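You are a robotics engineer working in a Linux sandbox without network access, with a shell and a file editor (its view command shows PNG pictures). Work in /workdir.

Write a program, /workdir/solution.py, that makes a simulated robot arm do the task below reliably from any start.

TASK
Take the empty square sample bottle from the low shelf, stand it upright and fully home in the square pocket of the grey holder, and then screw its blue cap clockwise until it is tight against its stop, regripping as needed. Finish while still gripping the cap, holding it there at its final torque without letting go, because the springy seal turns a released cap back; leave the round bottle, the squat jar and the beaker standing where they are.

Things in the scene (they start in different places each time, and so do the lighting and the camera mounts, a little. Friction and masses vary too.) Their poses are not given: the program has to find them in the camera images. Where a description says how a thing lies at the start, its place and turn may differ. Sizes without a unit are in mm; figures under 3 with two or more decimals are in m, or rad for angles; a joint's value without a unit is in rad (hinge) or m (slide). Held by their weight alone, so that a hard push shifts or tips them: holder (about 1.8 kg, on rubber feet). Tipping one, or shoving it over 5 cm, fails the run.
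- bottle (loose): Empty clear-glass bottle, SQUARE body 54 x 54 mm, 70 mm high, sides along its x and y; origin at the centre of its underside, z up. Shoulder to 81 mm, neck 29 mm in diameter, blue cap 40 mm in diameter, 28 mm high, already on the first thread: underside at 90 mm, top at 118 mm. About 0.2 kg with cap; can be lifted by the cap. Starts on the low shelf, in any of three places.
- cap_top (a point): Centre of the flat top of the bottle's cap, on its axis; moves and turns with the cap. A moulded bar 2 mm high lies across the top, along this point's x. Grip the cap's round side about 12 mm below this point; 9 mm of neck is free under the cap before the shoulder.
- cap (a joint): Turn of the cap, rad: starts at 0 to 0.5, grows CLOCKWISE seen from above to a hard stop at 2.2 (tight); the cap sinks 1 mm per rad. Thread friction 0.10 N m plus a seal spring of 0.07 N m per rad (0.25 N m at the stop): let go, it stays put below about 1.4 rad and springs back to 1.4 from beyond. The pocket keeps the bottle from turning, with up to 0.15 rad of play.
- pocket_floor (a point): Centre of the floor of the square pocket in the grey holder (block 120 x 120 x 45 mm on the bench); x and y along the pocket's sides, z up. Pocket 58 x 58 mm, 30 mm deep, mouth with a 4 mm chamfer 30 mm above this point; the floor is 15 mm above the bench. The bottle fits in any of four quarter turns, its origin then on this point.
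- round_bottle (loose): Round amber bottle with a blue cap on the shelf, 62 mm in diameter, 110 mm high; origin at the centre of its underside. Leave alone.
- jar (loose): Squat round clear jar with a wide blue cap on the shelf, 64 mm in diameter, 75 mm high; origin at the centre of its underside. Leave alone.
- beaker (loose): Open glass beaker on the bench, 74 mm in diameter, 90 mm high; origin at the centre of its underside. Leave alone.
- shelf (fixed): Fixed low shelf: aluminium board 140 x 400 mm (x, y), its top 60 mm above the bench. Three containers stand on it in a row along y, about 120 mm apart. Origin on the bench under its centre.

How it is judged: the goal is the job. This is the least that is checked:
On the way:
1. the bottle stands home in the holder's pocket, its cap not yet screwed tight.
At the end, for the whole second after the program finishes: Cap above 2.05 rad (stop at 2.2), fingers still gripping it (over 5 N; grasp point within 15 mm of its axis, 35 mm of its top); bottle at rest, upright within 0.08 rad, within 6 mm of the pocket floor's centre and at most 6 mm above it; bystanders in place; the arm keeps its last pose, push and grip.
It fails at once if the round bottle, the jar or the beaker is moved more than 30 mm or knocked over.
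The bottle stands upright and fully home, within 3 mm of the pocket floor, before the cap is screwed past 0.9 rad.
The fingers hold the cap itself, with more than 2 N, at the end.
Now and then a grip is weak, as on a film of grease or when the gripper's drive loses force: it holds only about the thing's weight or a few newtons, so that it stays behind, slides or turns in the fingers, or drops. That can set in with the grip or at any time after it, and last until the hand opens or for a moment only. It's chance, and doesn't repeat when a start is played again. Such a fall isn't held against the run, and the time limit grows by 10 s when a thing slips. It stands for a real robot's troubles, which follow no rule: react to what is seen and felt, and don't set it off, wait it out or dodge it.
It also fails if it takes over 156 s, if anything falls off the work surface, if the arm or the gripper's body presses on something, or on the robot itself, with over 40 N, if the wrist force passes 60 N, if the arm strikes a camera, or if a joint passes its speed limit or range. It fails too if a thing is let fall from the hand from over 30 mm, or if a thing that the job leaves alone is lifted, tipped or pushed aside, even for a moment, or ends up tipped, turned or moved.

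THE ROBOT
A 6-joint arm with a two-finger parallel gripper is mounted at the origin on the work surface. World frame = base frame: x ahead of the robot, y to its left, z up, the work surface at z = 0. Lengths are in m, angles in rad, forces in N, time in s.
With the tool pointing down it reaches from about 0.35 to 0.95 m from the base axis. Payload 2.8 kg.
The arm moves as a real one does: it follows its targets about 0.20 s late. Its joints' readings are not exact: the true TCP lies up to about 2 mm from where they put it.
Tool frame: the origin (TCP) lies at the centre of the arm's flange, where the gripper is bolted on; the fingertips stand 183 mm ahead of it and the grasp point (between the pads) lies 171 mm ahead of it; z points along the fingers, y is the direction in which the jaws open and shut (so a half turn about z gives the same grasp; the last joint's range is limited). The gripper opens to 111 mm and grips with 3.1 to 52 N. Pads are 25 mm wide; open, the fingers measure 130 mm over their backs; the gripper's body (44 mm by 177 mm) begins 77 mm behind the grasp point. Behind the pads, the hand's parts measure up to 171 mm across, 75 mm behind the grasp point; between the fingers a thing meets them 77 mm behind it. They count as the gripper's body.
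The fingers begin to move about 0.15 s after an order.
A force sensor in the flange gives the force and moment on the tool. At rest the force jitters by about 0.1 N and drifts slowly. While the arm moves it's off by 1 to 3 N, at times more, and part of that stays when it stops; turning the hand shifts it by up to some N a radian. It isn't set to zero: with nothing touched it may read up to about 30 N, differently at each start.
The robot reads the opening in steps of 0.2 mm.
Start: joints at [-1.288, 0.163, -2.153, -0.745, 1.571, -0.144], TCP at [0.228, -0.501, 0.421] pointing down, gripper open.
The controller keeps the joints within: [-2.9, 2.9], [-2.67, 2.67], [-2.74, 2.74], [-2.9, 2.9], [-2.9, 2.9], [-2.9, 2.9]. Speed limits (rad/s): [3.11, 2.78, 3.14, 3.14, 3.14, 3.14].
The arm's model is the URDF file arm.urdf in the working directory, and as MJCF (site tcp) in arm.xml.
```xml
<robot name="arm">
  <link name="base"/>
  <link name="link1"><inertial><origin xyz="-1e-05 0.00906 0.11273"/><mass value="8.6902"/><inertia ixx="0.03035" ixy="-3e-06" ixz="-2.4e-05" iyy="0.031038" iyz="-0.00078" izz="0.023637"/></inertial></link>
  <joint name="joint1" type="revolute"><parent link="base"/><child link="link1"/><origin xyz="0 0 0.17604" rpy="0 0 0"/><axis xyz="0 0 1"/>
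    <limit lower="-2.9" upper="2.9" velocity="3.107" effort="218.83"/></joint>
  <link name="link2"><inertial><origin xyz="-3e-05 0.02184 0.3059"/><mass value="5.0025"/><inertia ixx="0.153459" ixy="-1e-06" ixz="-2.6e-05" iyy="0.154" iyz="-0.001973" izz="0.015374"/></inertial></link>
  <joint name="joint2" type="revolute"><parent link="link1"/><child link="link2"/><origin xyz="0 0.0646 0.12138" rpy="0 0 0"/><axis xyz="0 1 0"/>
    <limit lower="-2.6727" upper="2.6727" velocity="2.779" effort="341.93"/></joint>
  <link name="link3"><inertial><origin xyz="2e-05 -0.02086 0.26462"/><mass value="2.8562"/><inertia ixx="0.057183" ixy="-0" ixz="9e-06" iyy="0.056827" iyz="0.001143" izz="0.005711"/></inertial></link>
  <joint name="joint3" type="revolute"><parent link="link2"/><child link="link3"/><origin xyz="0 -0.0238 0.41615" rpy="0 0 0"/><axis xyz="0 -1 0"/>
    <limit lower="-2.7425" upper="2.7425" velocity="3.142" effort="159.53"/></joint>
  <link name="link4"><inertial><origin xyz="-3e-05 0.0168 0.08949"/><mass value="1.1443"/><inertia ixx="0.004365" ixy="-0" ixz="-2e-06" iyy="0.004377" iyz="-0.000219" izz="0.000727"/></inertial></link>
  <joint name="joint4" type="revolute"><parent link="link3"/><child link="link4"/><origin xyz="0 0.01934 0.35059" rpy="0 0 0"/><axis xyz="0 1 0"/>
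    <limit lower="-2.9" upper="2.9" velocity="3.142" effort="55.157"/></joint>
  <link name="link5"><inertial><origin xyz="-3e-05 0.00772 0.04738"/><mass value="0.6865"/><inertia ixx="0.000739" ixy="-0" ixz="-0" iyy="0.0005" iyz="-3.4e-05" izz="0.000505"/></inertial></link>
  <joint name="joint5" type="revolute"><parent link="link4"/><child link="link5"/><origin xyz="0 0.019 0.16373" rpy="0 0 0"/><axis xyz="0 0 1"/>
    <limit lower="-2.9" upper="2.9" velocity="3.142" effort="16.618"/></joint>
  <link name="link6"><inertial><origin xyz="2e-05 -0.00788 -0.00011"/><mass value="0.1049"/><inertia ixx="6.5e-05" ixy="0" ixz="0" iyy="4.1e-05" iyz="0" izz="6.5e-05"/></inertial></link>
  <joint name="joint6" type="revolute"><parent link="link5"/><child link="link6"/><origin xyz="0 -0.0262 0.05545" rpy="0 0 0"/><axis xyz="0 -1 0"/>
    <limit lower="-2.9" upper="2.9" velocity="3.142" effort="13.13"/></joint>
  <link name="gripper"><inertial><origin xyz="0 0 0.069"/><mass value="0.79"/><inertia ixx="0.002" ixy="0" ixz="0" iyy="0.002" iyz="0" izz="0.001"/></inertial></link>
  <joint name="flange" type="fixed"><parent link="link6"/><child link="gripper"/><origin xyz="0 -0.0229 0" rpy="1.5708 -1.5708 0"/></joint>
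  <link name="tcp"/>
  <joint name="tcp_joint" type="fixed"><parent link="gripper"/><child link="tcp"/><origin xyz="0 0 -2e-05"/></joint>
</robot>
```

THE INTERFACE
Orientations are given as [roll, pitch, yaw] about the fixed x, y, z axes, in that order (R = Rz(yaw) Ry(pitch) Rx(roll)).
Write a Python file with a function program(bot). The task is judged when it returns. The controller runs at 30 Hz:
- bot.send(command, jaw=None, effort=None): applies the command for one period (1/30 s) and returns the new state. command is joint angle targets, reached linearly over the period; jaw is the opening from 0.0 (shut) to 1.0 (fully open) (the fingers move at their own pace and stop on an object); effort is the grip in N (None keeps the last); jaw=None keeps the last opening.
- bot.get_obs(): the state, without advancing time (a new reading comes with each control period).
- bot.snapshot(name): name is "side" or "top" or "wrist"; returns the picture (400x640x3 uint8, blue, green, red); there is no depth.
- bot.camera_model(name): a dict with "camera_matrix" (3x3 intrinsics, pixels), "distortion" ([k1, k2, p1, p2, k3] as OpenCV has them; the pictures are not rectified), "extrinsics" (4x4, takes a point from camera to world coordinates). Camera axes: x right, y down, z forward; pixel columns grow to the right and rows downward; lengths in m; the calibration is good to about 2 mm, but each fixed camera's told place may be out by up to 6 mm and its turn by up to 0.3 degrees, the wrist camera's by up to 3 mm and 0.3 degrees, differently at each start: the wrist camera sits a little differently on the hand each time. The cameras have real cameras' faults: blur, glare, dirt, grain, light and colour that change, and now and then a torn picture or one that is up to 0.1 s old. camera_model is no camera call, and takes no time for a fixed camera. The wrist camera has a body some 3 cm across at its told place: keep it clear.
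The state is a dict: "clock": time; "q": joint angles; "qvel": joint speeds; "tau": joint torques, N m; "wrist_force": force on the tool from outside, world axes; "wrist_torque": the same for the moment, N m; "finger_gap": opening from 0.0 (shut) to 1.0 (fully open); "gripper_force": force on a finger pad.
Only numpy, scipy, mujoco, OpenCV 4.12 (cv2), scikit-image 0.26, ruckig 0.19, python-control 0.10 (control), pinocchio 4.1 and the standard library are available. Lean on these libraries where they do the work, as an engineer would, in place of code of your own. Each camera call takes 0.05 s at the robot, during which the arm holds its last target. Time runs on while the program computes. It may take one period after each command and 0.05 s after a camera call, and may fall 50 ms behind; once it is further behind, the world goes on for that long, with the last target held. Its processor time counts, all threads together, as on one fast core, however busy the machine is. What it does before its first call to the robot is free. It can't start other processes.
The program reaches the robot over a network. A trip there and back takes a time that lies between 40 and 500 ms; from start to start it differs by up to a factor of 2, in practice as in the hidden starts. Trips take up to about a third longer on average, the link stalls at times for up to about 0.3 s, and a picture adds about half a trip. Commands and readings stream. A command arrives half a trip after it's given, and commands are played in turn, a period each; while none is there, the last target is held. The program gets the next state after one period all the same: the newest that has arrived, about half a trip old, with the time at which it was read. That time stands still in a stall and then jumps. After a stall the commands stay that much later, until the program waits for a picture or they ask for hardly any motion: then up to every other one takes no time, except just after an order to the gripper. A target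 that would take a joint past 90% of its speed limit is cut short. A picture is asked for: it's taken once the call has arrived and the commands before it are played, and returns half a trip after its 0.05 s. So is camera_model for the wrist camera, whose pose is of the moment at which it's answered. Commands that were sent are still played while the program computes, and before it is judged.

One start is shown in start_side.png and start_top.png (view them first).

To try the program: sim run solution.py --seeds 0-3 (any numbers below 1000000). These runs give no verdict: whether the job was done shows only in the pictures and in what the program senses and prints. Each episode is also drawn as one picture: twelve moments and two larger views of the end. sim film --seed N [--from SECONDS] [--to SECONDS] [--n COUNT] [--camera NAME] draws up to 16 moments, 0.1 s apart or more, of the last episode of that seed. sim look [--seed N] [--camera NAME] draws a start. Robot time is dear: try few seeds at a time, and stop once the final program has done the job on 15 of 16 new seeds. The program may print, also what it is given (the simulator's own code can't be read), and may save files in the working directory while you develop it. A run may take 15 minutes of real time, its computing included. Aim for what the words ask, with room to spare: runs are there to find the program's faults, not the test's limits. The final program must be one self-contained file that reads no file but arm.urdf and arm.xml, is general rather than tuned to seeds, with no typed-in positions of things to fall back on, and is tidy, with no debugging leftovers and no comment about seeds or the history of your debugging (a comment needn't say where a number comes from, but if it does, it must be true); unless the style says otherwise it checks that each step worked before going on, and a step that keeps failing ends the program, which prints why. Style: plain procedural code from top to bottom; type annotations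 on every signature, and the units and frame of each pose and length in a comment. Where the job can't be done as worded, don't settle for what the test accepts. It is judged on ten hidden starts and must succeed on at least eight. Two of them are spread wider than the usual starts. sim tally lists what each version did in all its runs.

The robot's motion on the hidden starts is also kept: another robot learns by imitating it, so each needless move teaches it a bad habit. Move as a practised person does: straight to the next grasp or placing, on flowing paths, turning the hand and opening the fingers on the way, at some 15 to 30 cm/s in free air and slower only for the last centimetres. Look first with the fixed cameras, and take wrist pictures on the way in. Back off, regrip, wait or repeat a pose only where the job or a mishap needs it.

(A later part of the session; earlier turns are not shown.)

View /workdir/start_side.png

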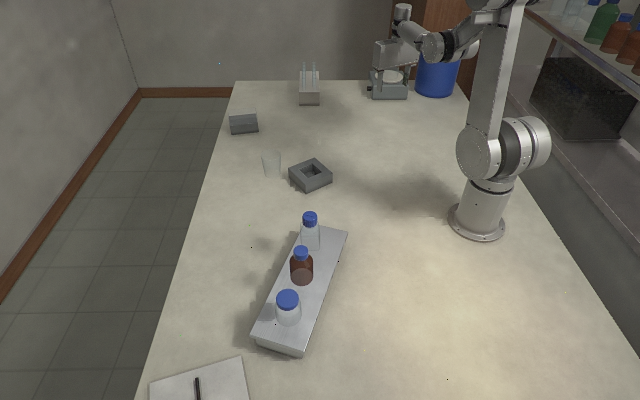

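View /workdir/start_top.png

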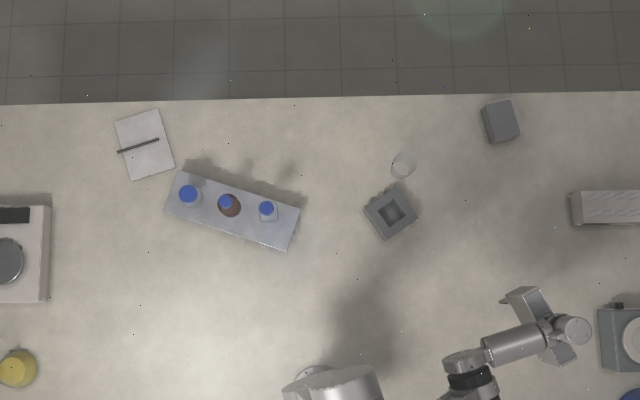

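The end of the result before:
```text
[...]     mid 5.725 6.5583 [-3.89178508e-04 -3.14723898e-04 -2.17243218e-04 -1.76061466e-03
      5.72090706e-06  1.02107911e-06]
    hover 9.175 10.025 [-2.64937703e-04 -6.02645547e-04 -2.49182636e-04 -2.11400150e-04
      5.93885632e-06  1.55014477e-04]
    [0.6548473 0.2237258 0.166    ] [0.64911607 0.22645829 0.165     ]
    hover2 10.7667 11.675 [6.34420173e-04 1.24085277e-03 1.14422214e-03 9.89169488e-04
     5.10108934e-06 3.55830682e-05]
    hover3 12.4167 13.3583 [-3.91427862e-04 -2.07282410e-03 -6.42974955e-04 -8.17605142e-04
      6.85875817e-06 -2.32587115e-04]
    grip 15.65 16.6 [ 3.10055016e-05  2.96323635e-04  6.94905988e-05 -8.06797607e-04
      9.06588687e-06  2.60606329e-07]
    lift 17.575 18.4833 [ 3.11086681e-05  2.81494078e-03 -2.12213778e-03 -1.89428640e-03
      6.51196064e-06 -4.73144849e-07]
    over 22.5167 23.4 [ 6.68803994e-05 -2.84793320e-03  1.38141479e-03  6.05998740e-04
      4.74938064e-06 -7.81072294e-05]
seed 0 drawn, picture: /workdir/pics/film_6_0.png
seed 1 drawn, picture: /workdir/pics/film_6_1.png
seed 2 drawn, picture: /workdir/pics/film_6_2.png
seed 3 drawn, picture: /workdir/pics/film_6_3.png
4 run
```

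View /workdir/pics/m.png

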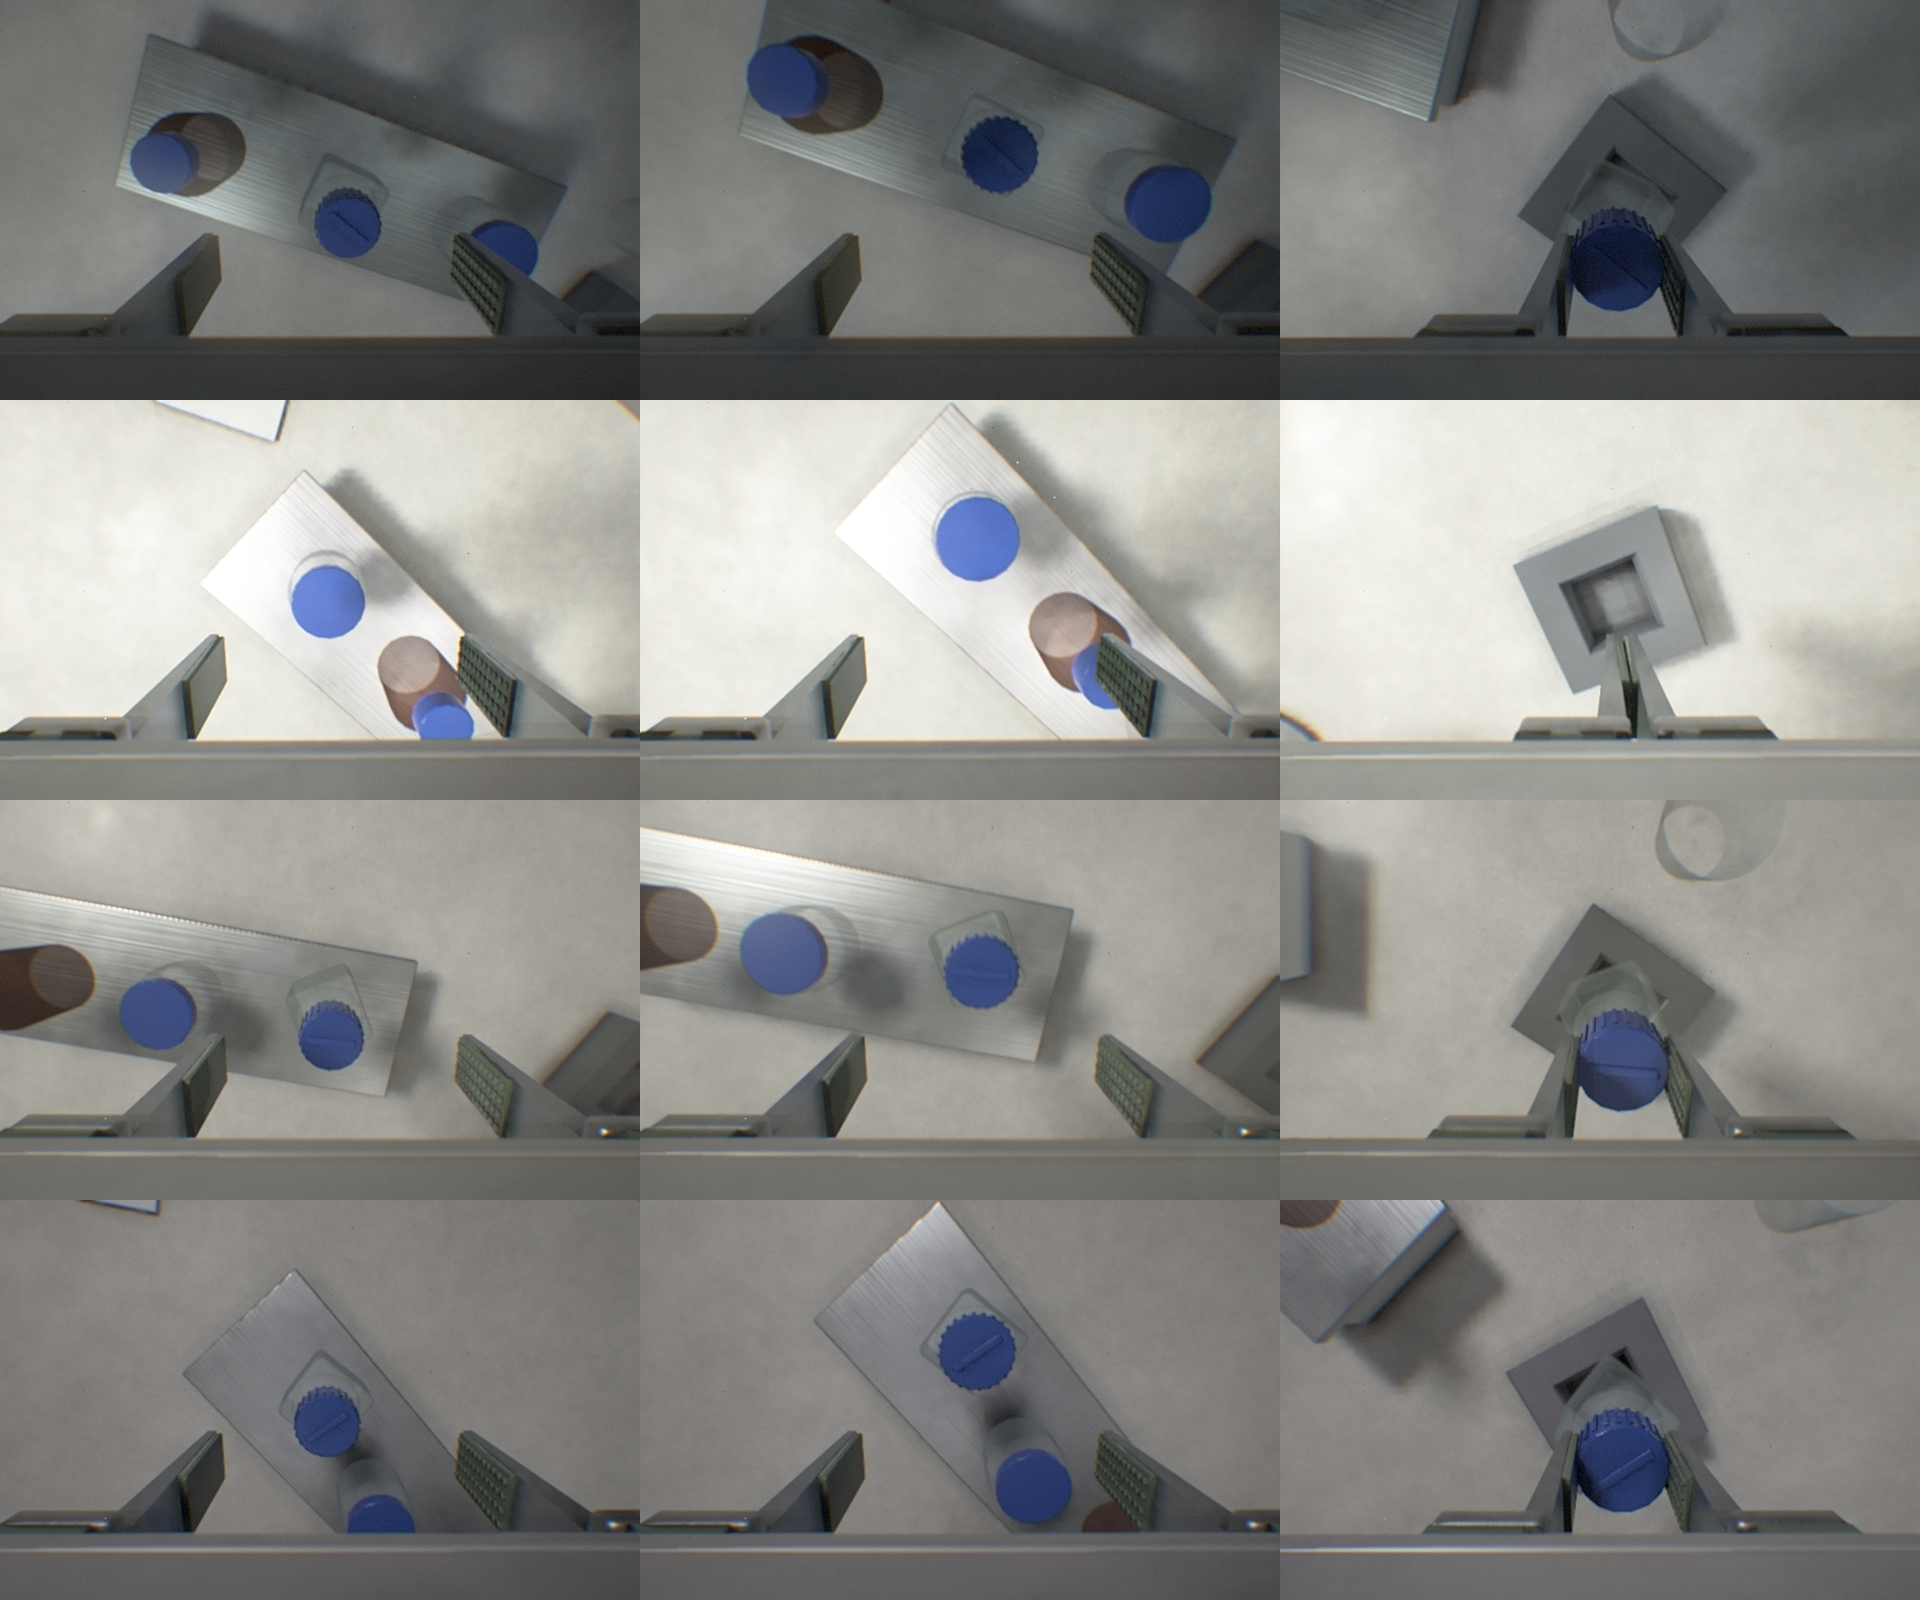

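```bash
cd /workdir; python3 -c "import matplotlib; print(matplotlib.__version__)"; cat > dev/plot.py <<'E'
import numpy as np,cv2
COL=[(0,0,220),(0,150,0),(220,0,0),(0,0,0),(200,0,200),(0,160,200)]
def panel(t,ys,title,W=1500,H=190,lim=None):
    im=np.full((H,W,3),255,np.uint8);ys=np.asarray(ys,float).reshape(len(t),-1)
    lo,hi=lim or (ys.min(),ys.max());hi+=1e-9
    X=lambda x:(60+(x-t[0])/(t[-1]-t[0])*(W-70));Y=lambda y:H-15-(np.clip(y,lo,hi)-lo)/(hi-lo)*(H-30)
    for s in range(int(np.ceil(t[0])),int(t[-1])+1):
        cv2.line(im,(int(X(s)),0),(int(X(s)),H),(225,)*3);cv2.putText(im,str(s),(int(X(s)),H-2),0,0.4,(0,0,0))
    for y in np.linspace(lo,hi,5):
        cv2.line(im,(60,int(Y(y))),(W,int(Y(y))),(225,)*3);cv2.putText(im,f'{y:.3g}',(2,int(Y(y))+4),0,0.4,(0,0,0))
    for k in range(ys.shape[1]):cv2.polylines(im,[np.c_[X(t),Y(ys[:,k])].astype(np.int32)],False,COL[k],1,cv2.LINE_AA)
    cv2.putText(im,title,(70,14),0,0.5,(0,0,0));return im
E
cat > dev/t2.py <<'E'
import sys;sys.path.insert(0,'dev')
from collect import *;from plot import *;import glob
Ds=[pickle.load(open(f,'rb')) for f in sorted(glob.glob('data/col*'))]
L=Ds[2]['log'];t=np.array([l[2]['clock'] for l in L]);g=lambda k:np.array([l[2][k] for l in L])
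P=np.array([l[0][:3] for l in L]);A=np.array([(fk(q)@[0,0,.171,1])[:3] for q in g('q')])
cv2.imwrite('pics/p.png',np.vstack([panel(t,np.c_[P,A],'pos'),panel(t,(A-P)*1e3,'err',lim=(-6,6)),panel(t,(g('q')-[l[1] for l in L])*1e3,'qerr',lim=(-8,8)),panel(t,g('wrist_force')-g('wrist_force')[0],'F'),panel(t,g('wrist_torque')-g('wrist_torque')[0],'T'),panel(t,np.c_[g('finger_gap')*111,g('gripper_force')],'grip')]))
for D in Ds:print([(D[k][2]['finger_gap']*111,D[k][2]['gripper_force'],D[k][2]['wrist_force'].round(1)) for k in ('hover3','grip','lift','over')])
def z(im,x,y):
    c=im[y-100:y+100,x-100:x+100].astype(float);return cv2.resize(np.clip(c*230/np.percentile(c,98),0,255).astype(np.uint8),None,fx=3,fy=3,interpolation=cv2.INTER_CUBIC)
cv2.imwrite('pics/m.png',np.vstack([np.hstack([z(D[k][1],335,220) for k in ('hover','hover3','lift')]) for D in (Ds[0],Ds[2],Ds[3])]))
E
python3 dev/t2.py
```

View /workdir/pics/p.png

View /workdir/pics/m.png

View /workdir/pics/film_6_2.png

```text
3.11.2
[(72.22402667627973, 0.0, array([ 1.9,  0.4, -3.2])), (39.551252703677, 30.000185072422028, array([1.2, 0.4, 3.1])), (39.551252703677, 29.999935626983643, array([ 1.8,  0.6, -4.7])), (39.551252703677, 29.999992847442627, array([ 2. ,  0. , -4.5]))]
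[(72.22402667627973, 0.0, array([ -5.2,  -0.5, -11.1])), (0.3821377072819034, 0.0, array([ -5.4,  -0.5, -10.9])), (0.3821377072819034, 0.0, array([ -5.3,  -0.8, -11.2])), (0.3821377072819034, 0.0, array([ -5.4,  -0. , -11.2]))]
[(72.22402667627973, 0.0, array([-1.2, -0.5, -9.6])), (39.551252703677, 29.999591410160065, array([-2.9, -0.2, -2.9])), (39.551252703677, 29.999848008155823, array([ -1. ,  -0.2, -11.8])), (39.551252703677, 29.99986320734024, array([ -1. ,  -0.1, -11.2]))]
[(72.22402667627973, 0.0, array([ 1. , -0.3,  0.2])), (39.551252703677, 29.998911023139954, array([-0.7, -0.4,  5.7])), (39.551252703677, 29.999469816684723, array([ 1.4, -0.2, -2.1])), (39.551252703677, 29.999184608459473, array([ 1.6, -0.2, -1.8]))]
```

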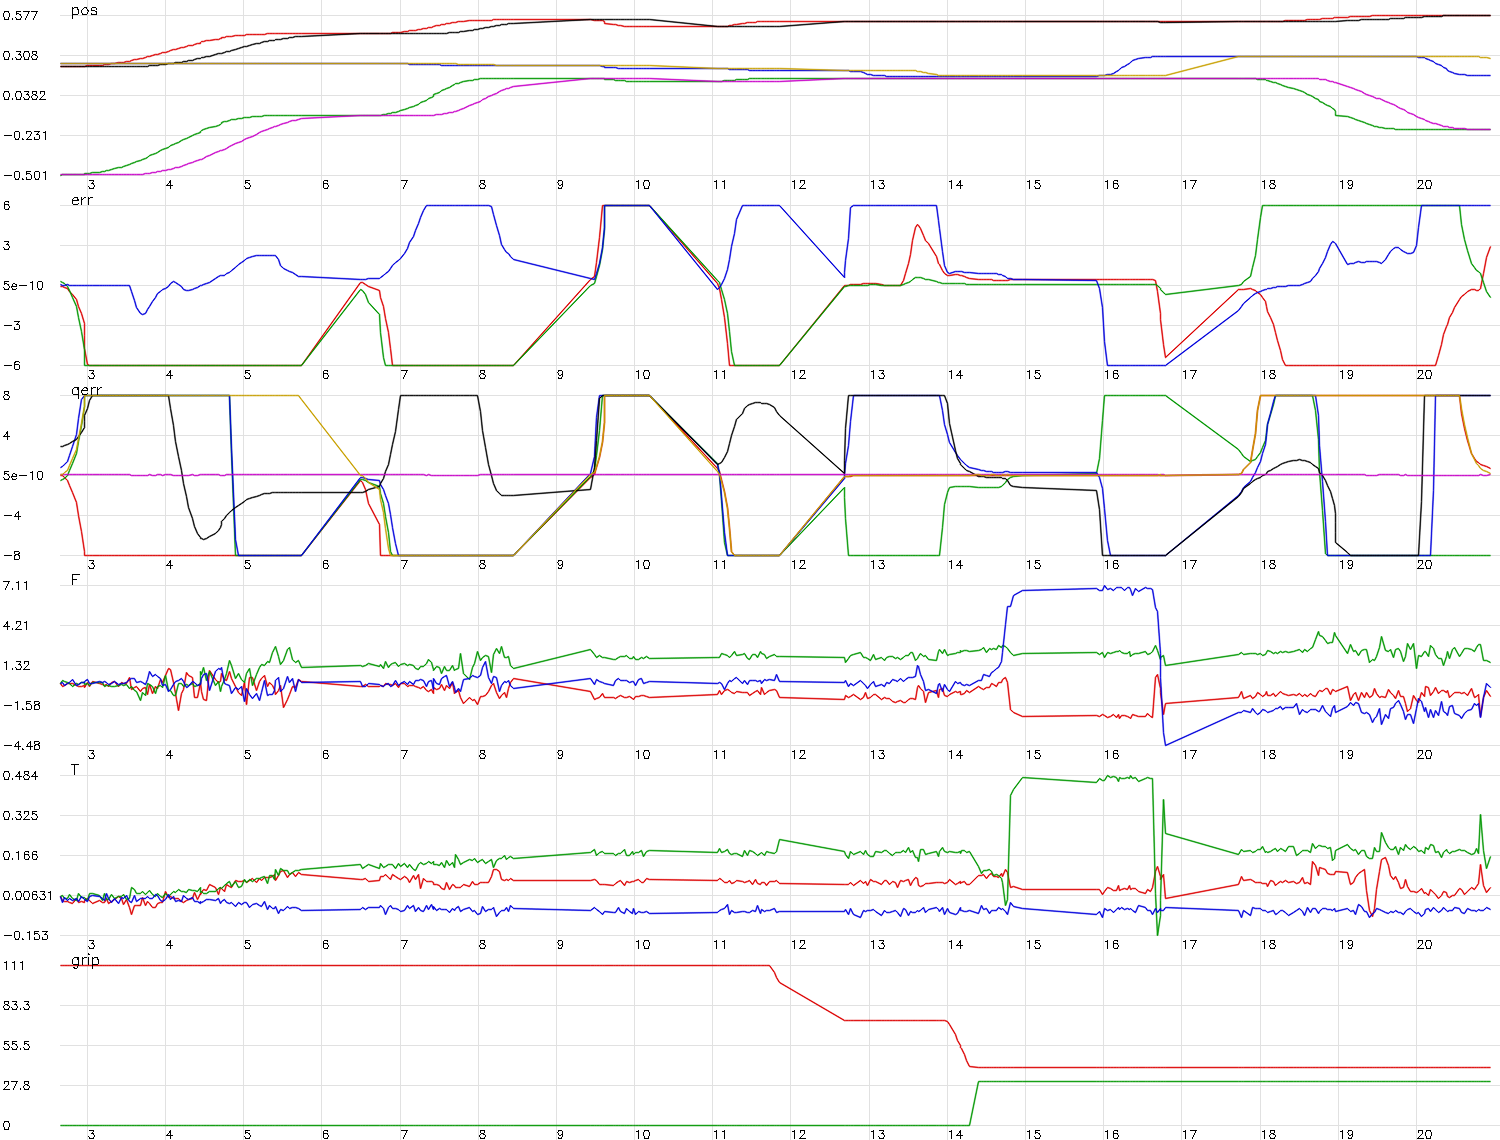

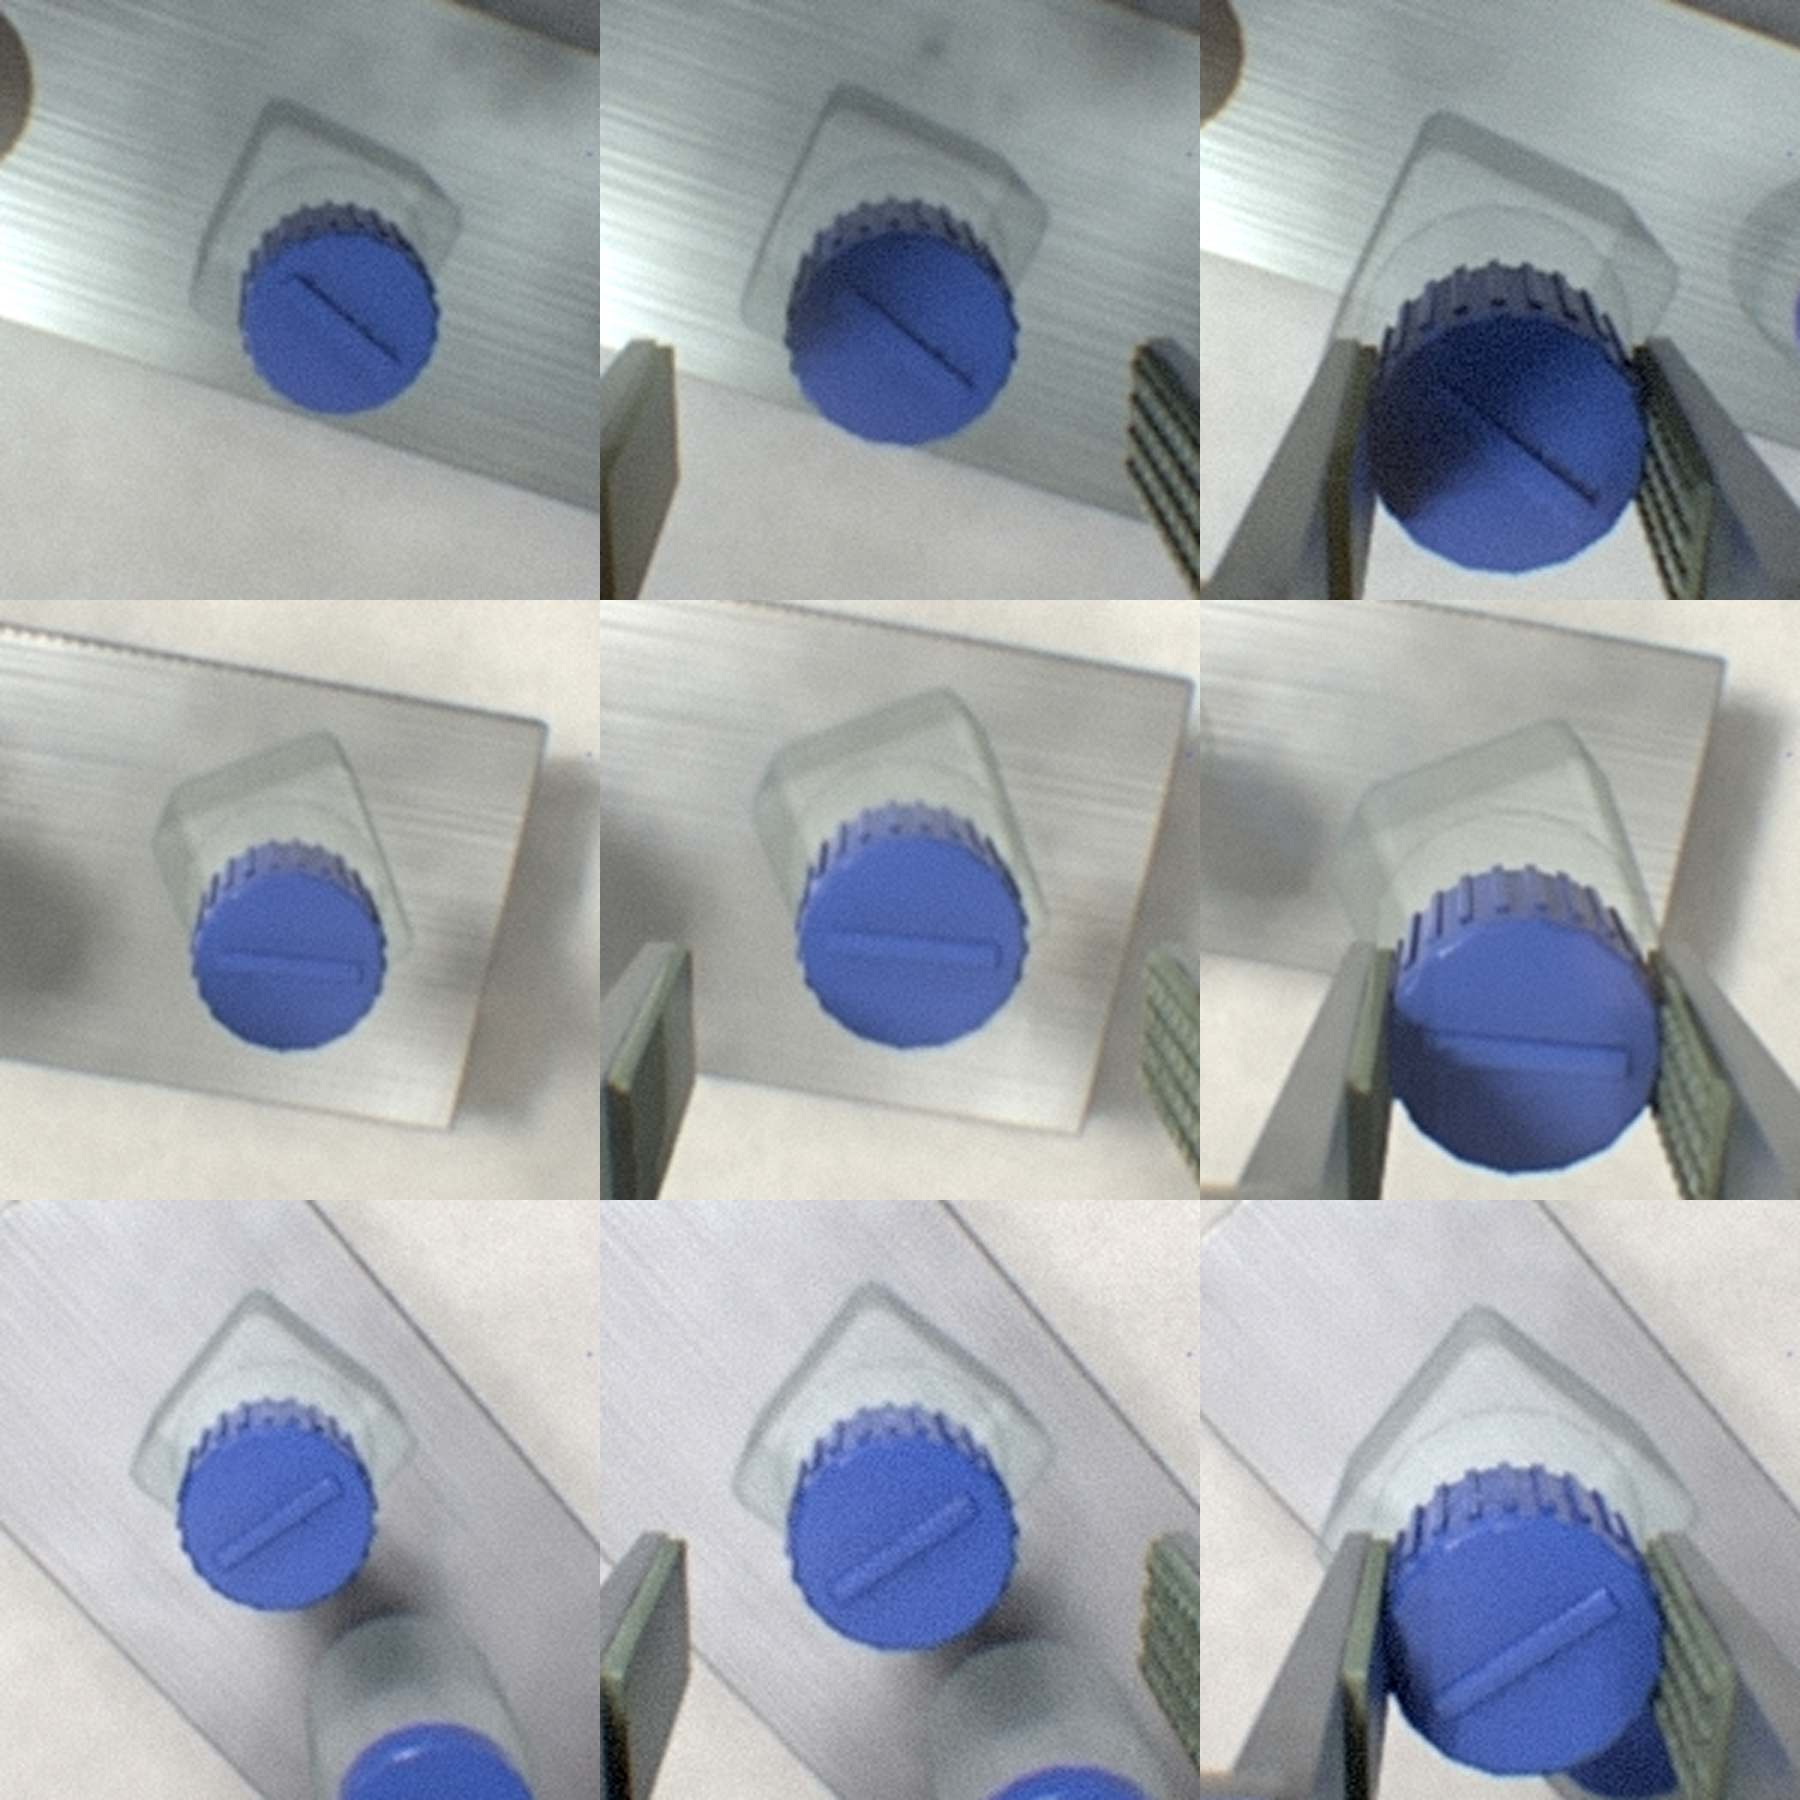

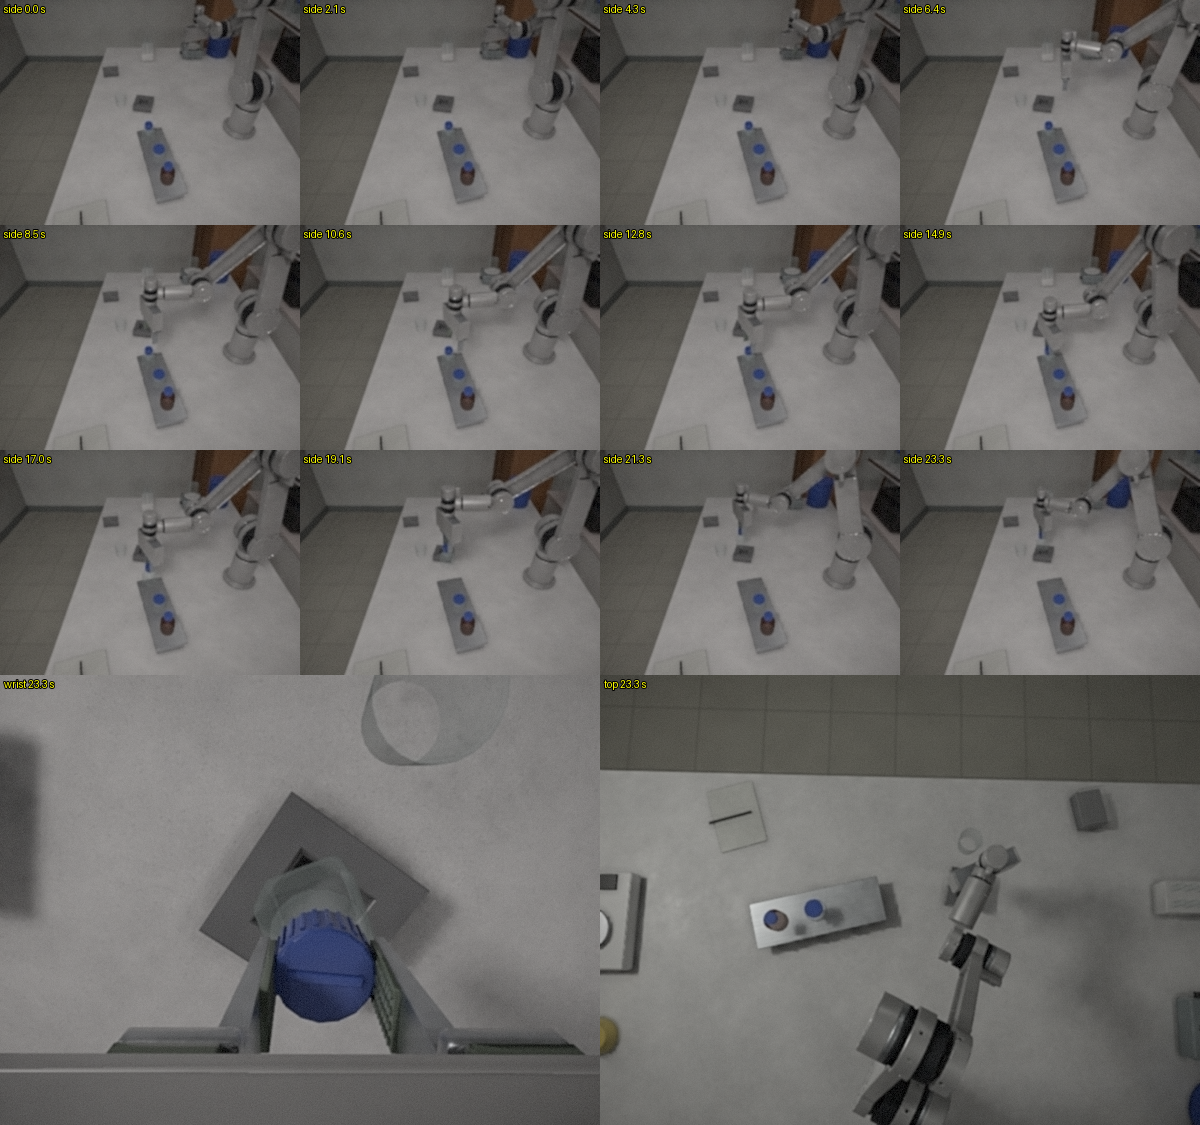

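```bash
cd /workdir; cat > dev/t3.py <<'E'
import sys;sys.path.insert(0,'dev')
from collect import *;import glob
import matplotlib.pyplot as plt
D=pickle.load(open(sorted(glob.glob('data/probe*'))[0],'rb'))
m=dict(D['wrist'][0]);m['extrinsics']=np.linalg.inv(fk(D['q']))@m['extrinsics']
def g(s):
    L=cv2.GaussianBlur(np.log(cv2.imread(f'looks/wrist_{s}.png').mean(2)+8).astype(np.float32),(0,0),1);G=np.hypot(*np.gradient(L));return G/(G+0.05)
ref=g(2);sh=[]
for s in range(40):
    G=g(s);r=[]
    for x0,x1 in((170,235),(440,505)):
        R=cv2.matchTemplate(G[210:320,x0-15:x1+15],ref[225:305,x0:x1],cv2.TM_CCOEFF_NORMED);R=cv2.resize(R,None,fx=5,fy=5,interpolation=cv2.INTER_CUBIC);r+=list((np.array(cv2.minMaxLoc(R)[3])-2)/5-15)
    sh.append(r)
sh=np.array(sh);print(sh.mean(0),sh.std(0),abs(sh-sh.mean(0)).max(0),(sh[:,2]-sh[:,0]).std())
sh-=sh.mean(0);A=0
for s in range(40):A=A+cv2.warpAffine(cv2.imread(f'looks/wrist_{s}.png').astype(np.float32),np.float32([[1,0,-sh[s,[0,2]].mean()],[0,1,-sh[s,[1,3]].mean()]]),(640,400))/40
f,ax=plt.subplots(1,2,figsize=(18,11))
for a,sg in zip(ax,(-1,1)):
    a.imshow(np.clip(A[...,::-1]/170,0,1),interpolation='bicubic')
    for w in(.0125,):
        u=project(m,[[w,sg*.0555,.14],[w,sg*.0555,.183],[-w,sg*.0555,.183],[-w,sg*.0555,.14]]);a.plot(*u.T,'r',lw=.7)
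    a.set_xlim((140,240) if sg<0 else(430,530));a.set_ylim(345,220)
plt.tight_layout();plt.savefig('pics/m.png')
Ds=[pickle.load(open(f,'rb')) for f in sorted(glob.glob('data/col*'))]
L=Ds[2]['log'];print(np.array([l[2]['tau'] for l in L])[::12].round(3))
E
python3 dev/t3.py
```

View /workdir/pics/m.png

```text
[-2.035 -3.275 -0.355 -4.   ] [2.620644   3.19301973 2.89395491 3.09321839] [6.565 7.325 5.845 7.   ] 1.9635681806344285
[[-1.0000e-03 -2.2937e+01  1.6582e+01 -4.3680e+00 -2.0000e-03 -9.0000e-03]
 [ 1.1000e-02 -2.2930e+01  1.6585e+01 -4.3650e+00  5.0000e-03 -8.0000e-03]
 [ 7.2510e+00 -2.8788e+01  8.5640e+00 -7.4500e+00 -2.0000e-03 -4.7500e-01]
 [ 1.9872e+01 -5.2656e+01  3.5230e+00 -8.5240e+00 -9.0000e-03 -7.7100e-01]
 [ 2.3950e+01 -5.3926e+01  3.4700e+00 -8.5430e+00  0.0000e+00 -7.7200e-01]
 [ 2.5562e+01 -3.7713e+01  4.6080e+00 -7.8350e+00  5.0000e-03 -7.2800e-01]
 [ 2.2898e+01 -2.7738e+01  6.0490e+00 -3.9640e+00  0.0000e+00 -7.1800e-01]
 [ 1.7028e+01  2.1030e+01  2.8243e+01 -4.3640e+00 -1.1000e-02 -7.1400e-01]
 [ 1.4870e+01  7.1780e+00  2.7536e+01 -1.0730e+00 -1.5000e-02 -7.0700e-01]
 [ 1.4874e+01  7.4350e+00  2.7445e+01 -2.9500e-01 -2.3000e-02 -7.0900e-01]
 [ 2.2125e+01  1.1139e+01  2.7806e+01 -1.9580e+00 -2.7000e-02  8.9700e-01]
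 [ 2.6368e+01  1.9872e+01  2.9331e+01 -8.5800e+00 -2.0000e-02  7.5800e-01]
 [ 1.8682e+01  3.7280e+00  2.9605e+01 -8.5680e+00 -1.4000e-02  7.1400e-01]
 [ 1.4869e+01 -1.8520e+00  2.7312e+01 -2.0200e-01 -3.8000e-02  6.9800e-01]
 [ 1.4891e+01 -1.8150e+00  2.7483e+01  9.9000e-02 -4.3000e-02  7.1200e-01]
 [-1.4827e+01 -4.3612e+01  3.9520e+00 -8.4870e+00 -5.1000e-02 -7.0600e-01]
 [-1.4651e+01 -4.2699e+01  4.2910e+00 -8.5020e+00 -6.8000e-02 -7.0000e-01]
 [ 1.4877e+01  8.9200e-01  2.5804e+01 -8.3640e+00 -7.7000e-02  7.1300e-01]
 [ 1.4897e+01 -2.3640e+00  2.5729e+01 -8.2740e+00 -8.0000e-02  7.1000e-01]
 [ 1.4906e+01  2.1999e+01 -2.8400e-01 -8.8380e+00 -7.5000e-02  7.1500e-01]
 [ 1.4963e+01 -9.3120e+00  2.2190e+00 -8.4240e+00 -9.1000e-02  7.1500e-01]
 [ 1.5012e+01 -9.7100e-01  1.7030e+00 -8.2530e+00 -9.8000e-02  7.2200e-01]
 [ 1.5032e+01 -1.7340e+00  1.0320e+00 -7.2360e+00 -9.9000e-02  7.1700e-01]
 [ 1.5024e+01 -8.3400e-01  1.0300e+00 -7.2740e+00 -1.0600e-01  7.0900e-01]
 [ 1.5041e+01 -4.9764e+01  6.7240e+00 -7.0000e-01 -1.0100e-01  7.1000e-01]
 [ 1.5078e+01 -4.4955e+01  3.0437e+01 -6.2600e-01 -1.0800e-01  7.1200e-01]
 [ 1.5121e+01 -4.5268e+01  3.0523e+01 -6.3000e-01 -1.0100e-01  7.1700e-01]
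 [-2.2491e+01 -4.7216e+01  2.5552e+01 -7.8600e-01 -1.1500e-01 -6.9000e-01]
 [-2.3438e+01 -4.5279e+01  6.4170e+00 -1.7850e+00 -1.3100e-01 -8.3700e-01]
 [-7.5870e+00 -1.0058e+01  2.3180e+01 -1.9240e+00 -1.2900e-01 -7.3900e-01]
 [-1.9042e+01  5.8080e+00  3.2255e+01 -6.0700e-01 -1.3700e-01 -7.8400e-01]
 [-1.3373e+01  1.5000e-02  3.1103e+01 -5.3500e-01 -1.2800e-01 -7.1800e-01]
 [-1.3092e+01 -7.9280e+00  3.0176e+01 -6.5900e-01 -1.1800e-01 -6.9800e-01]]
```

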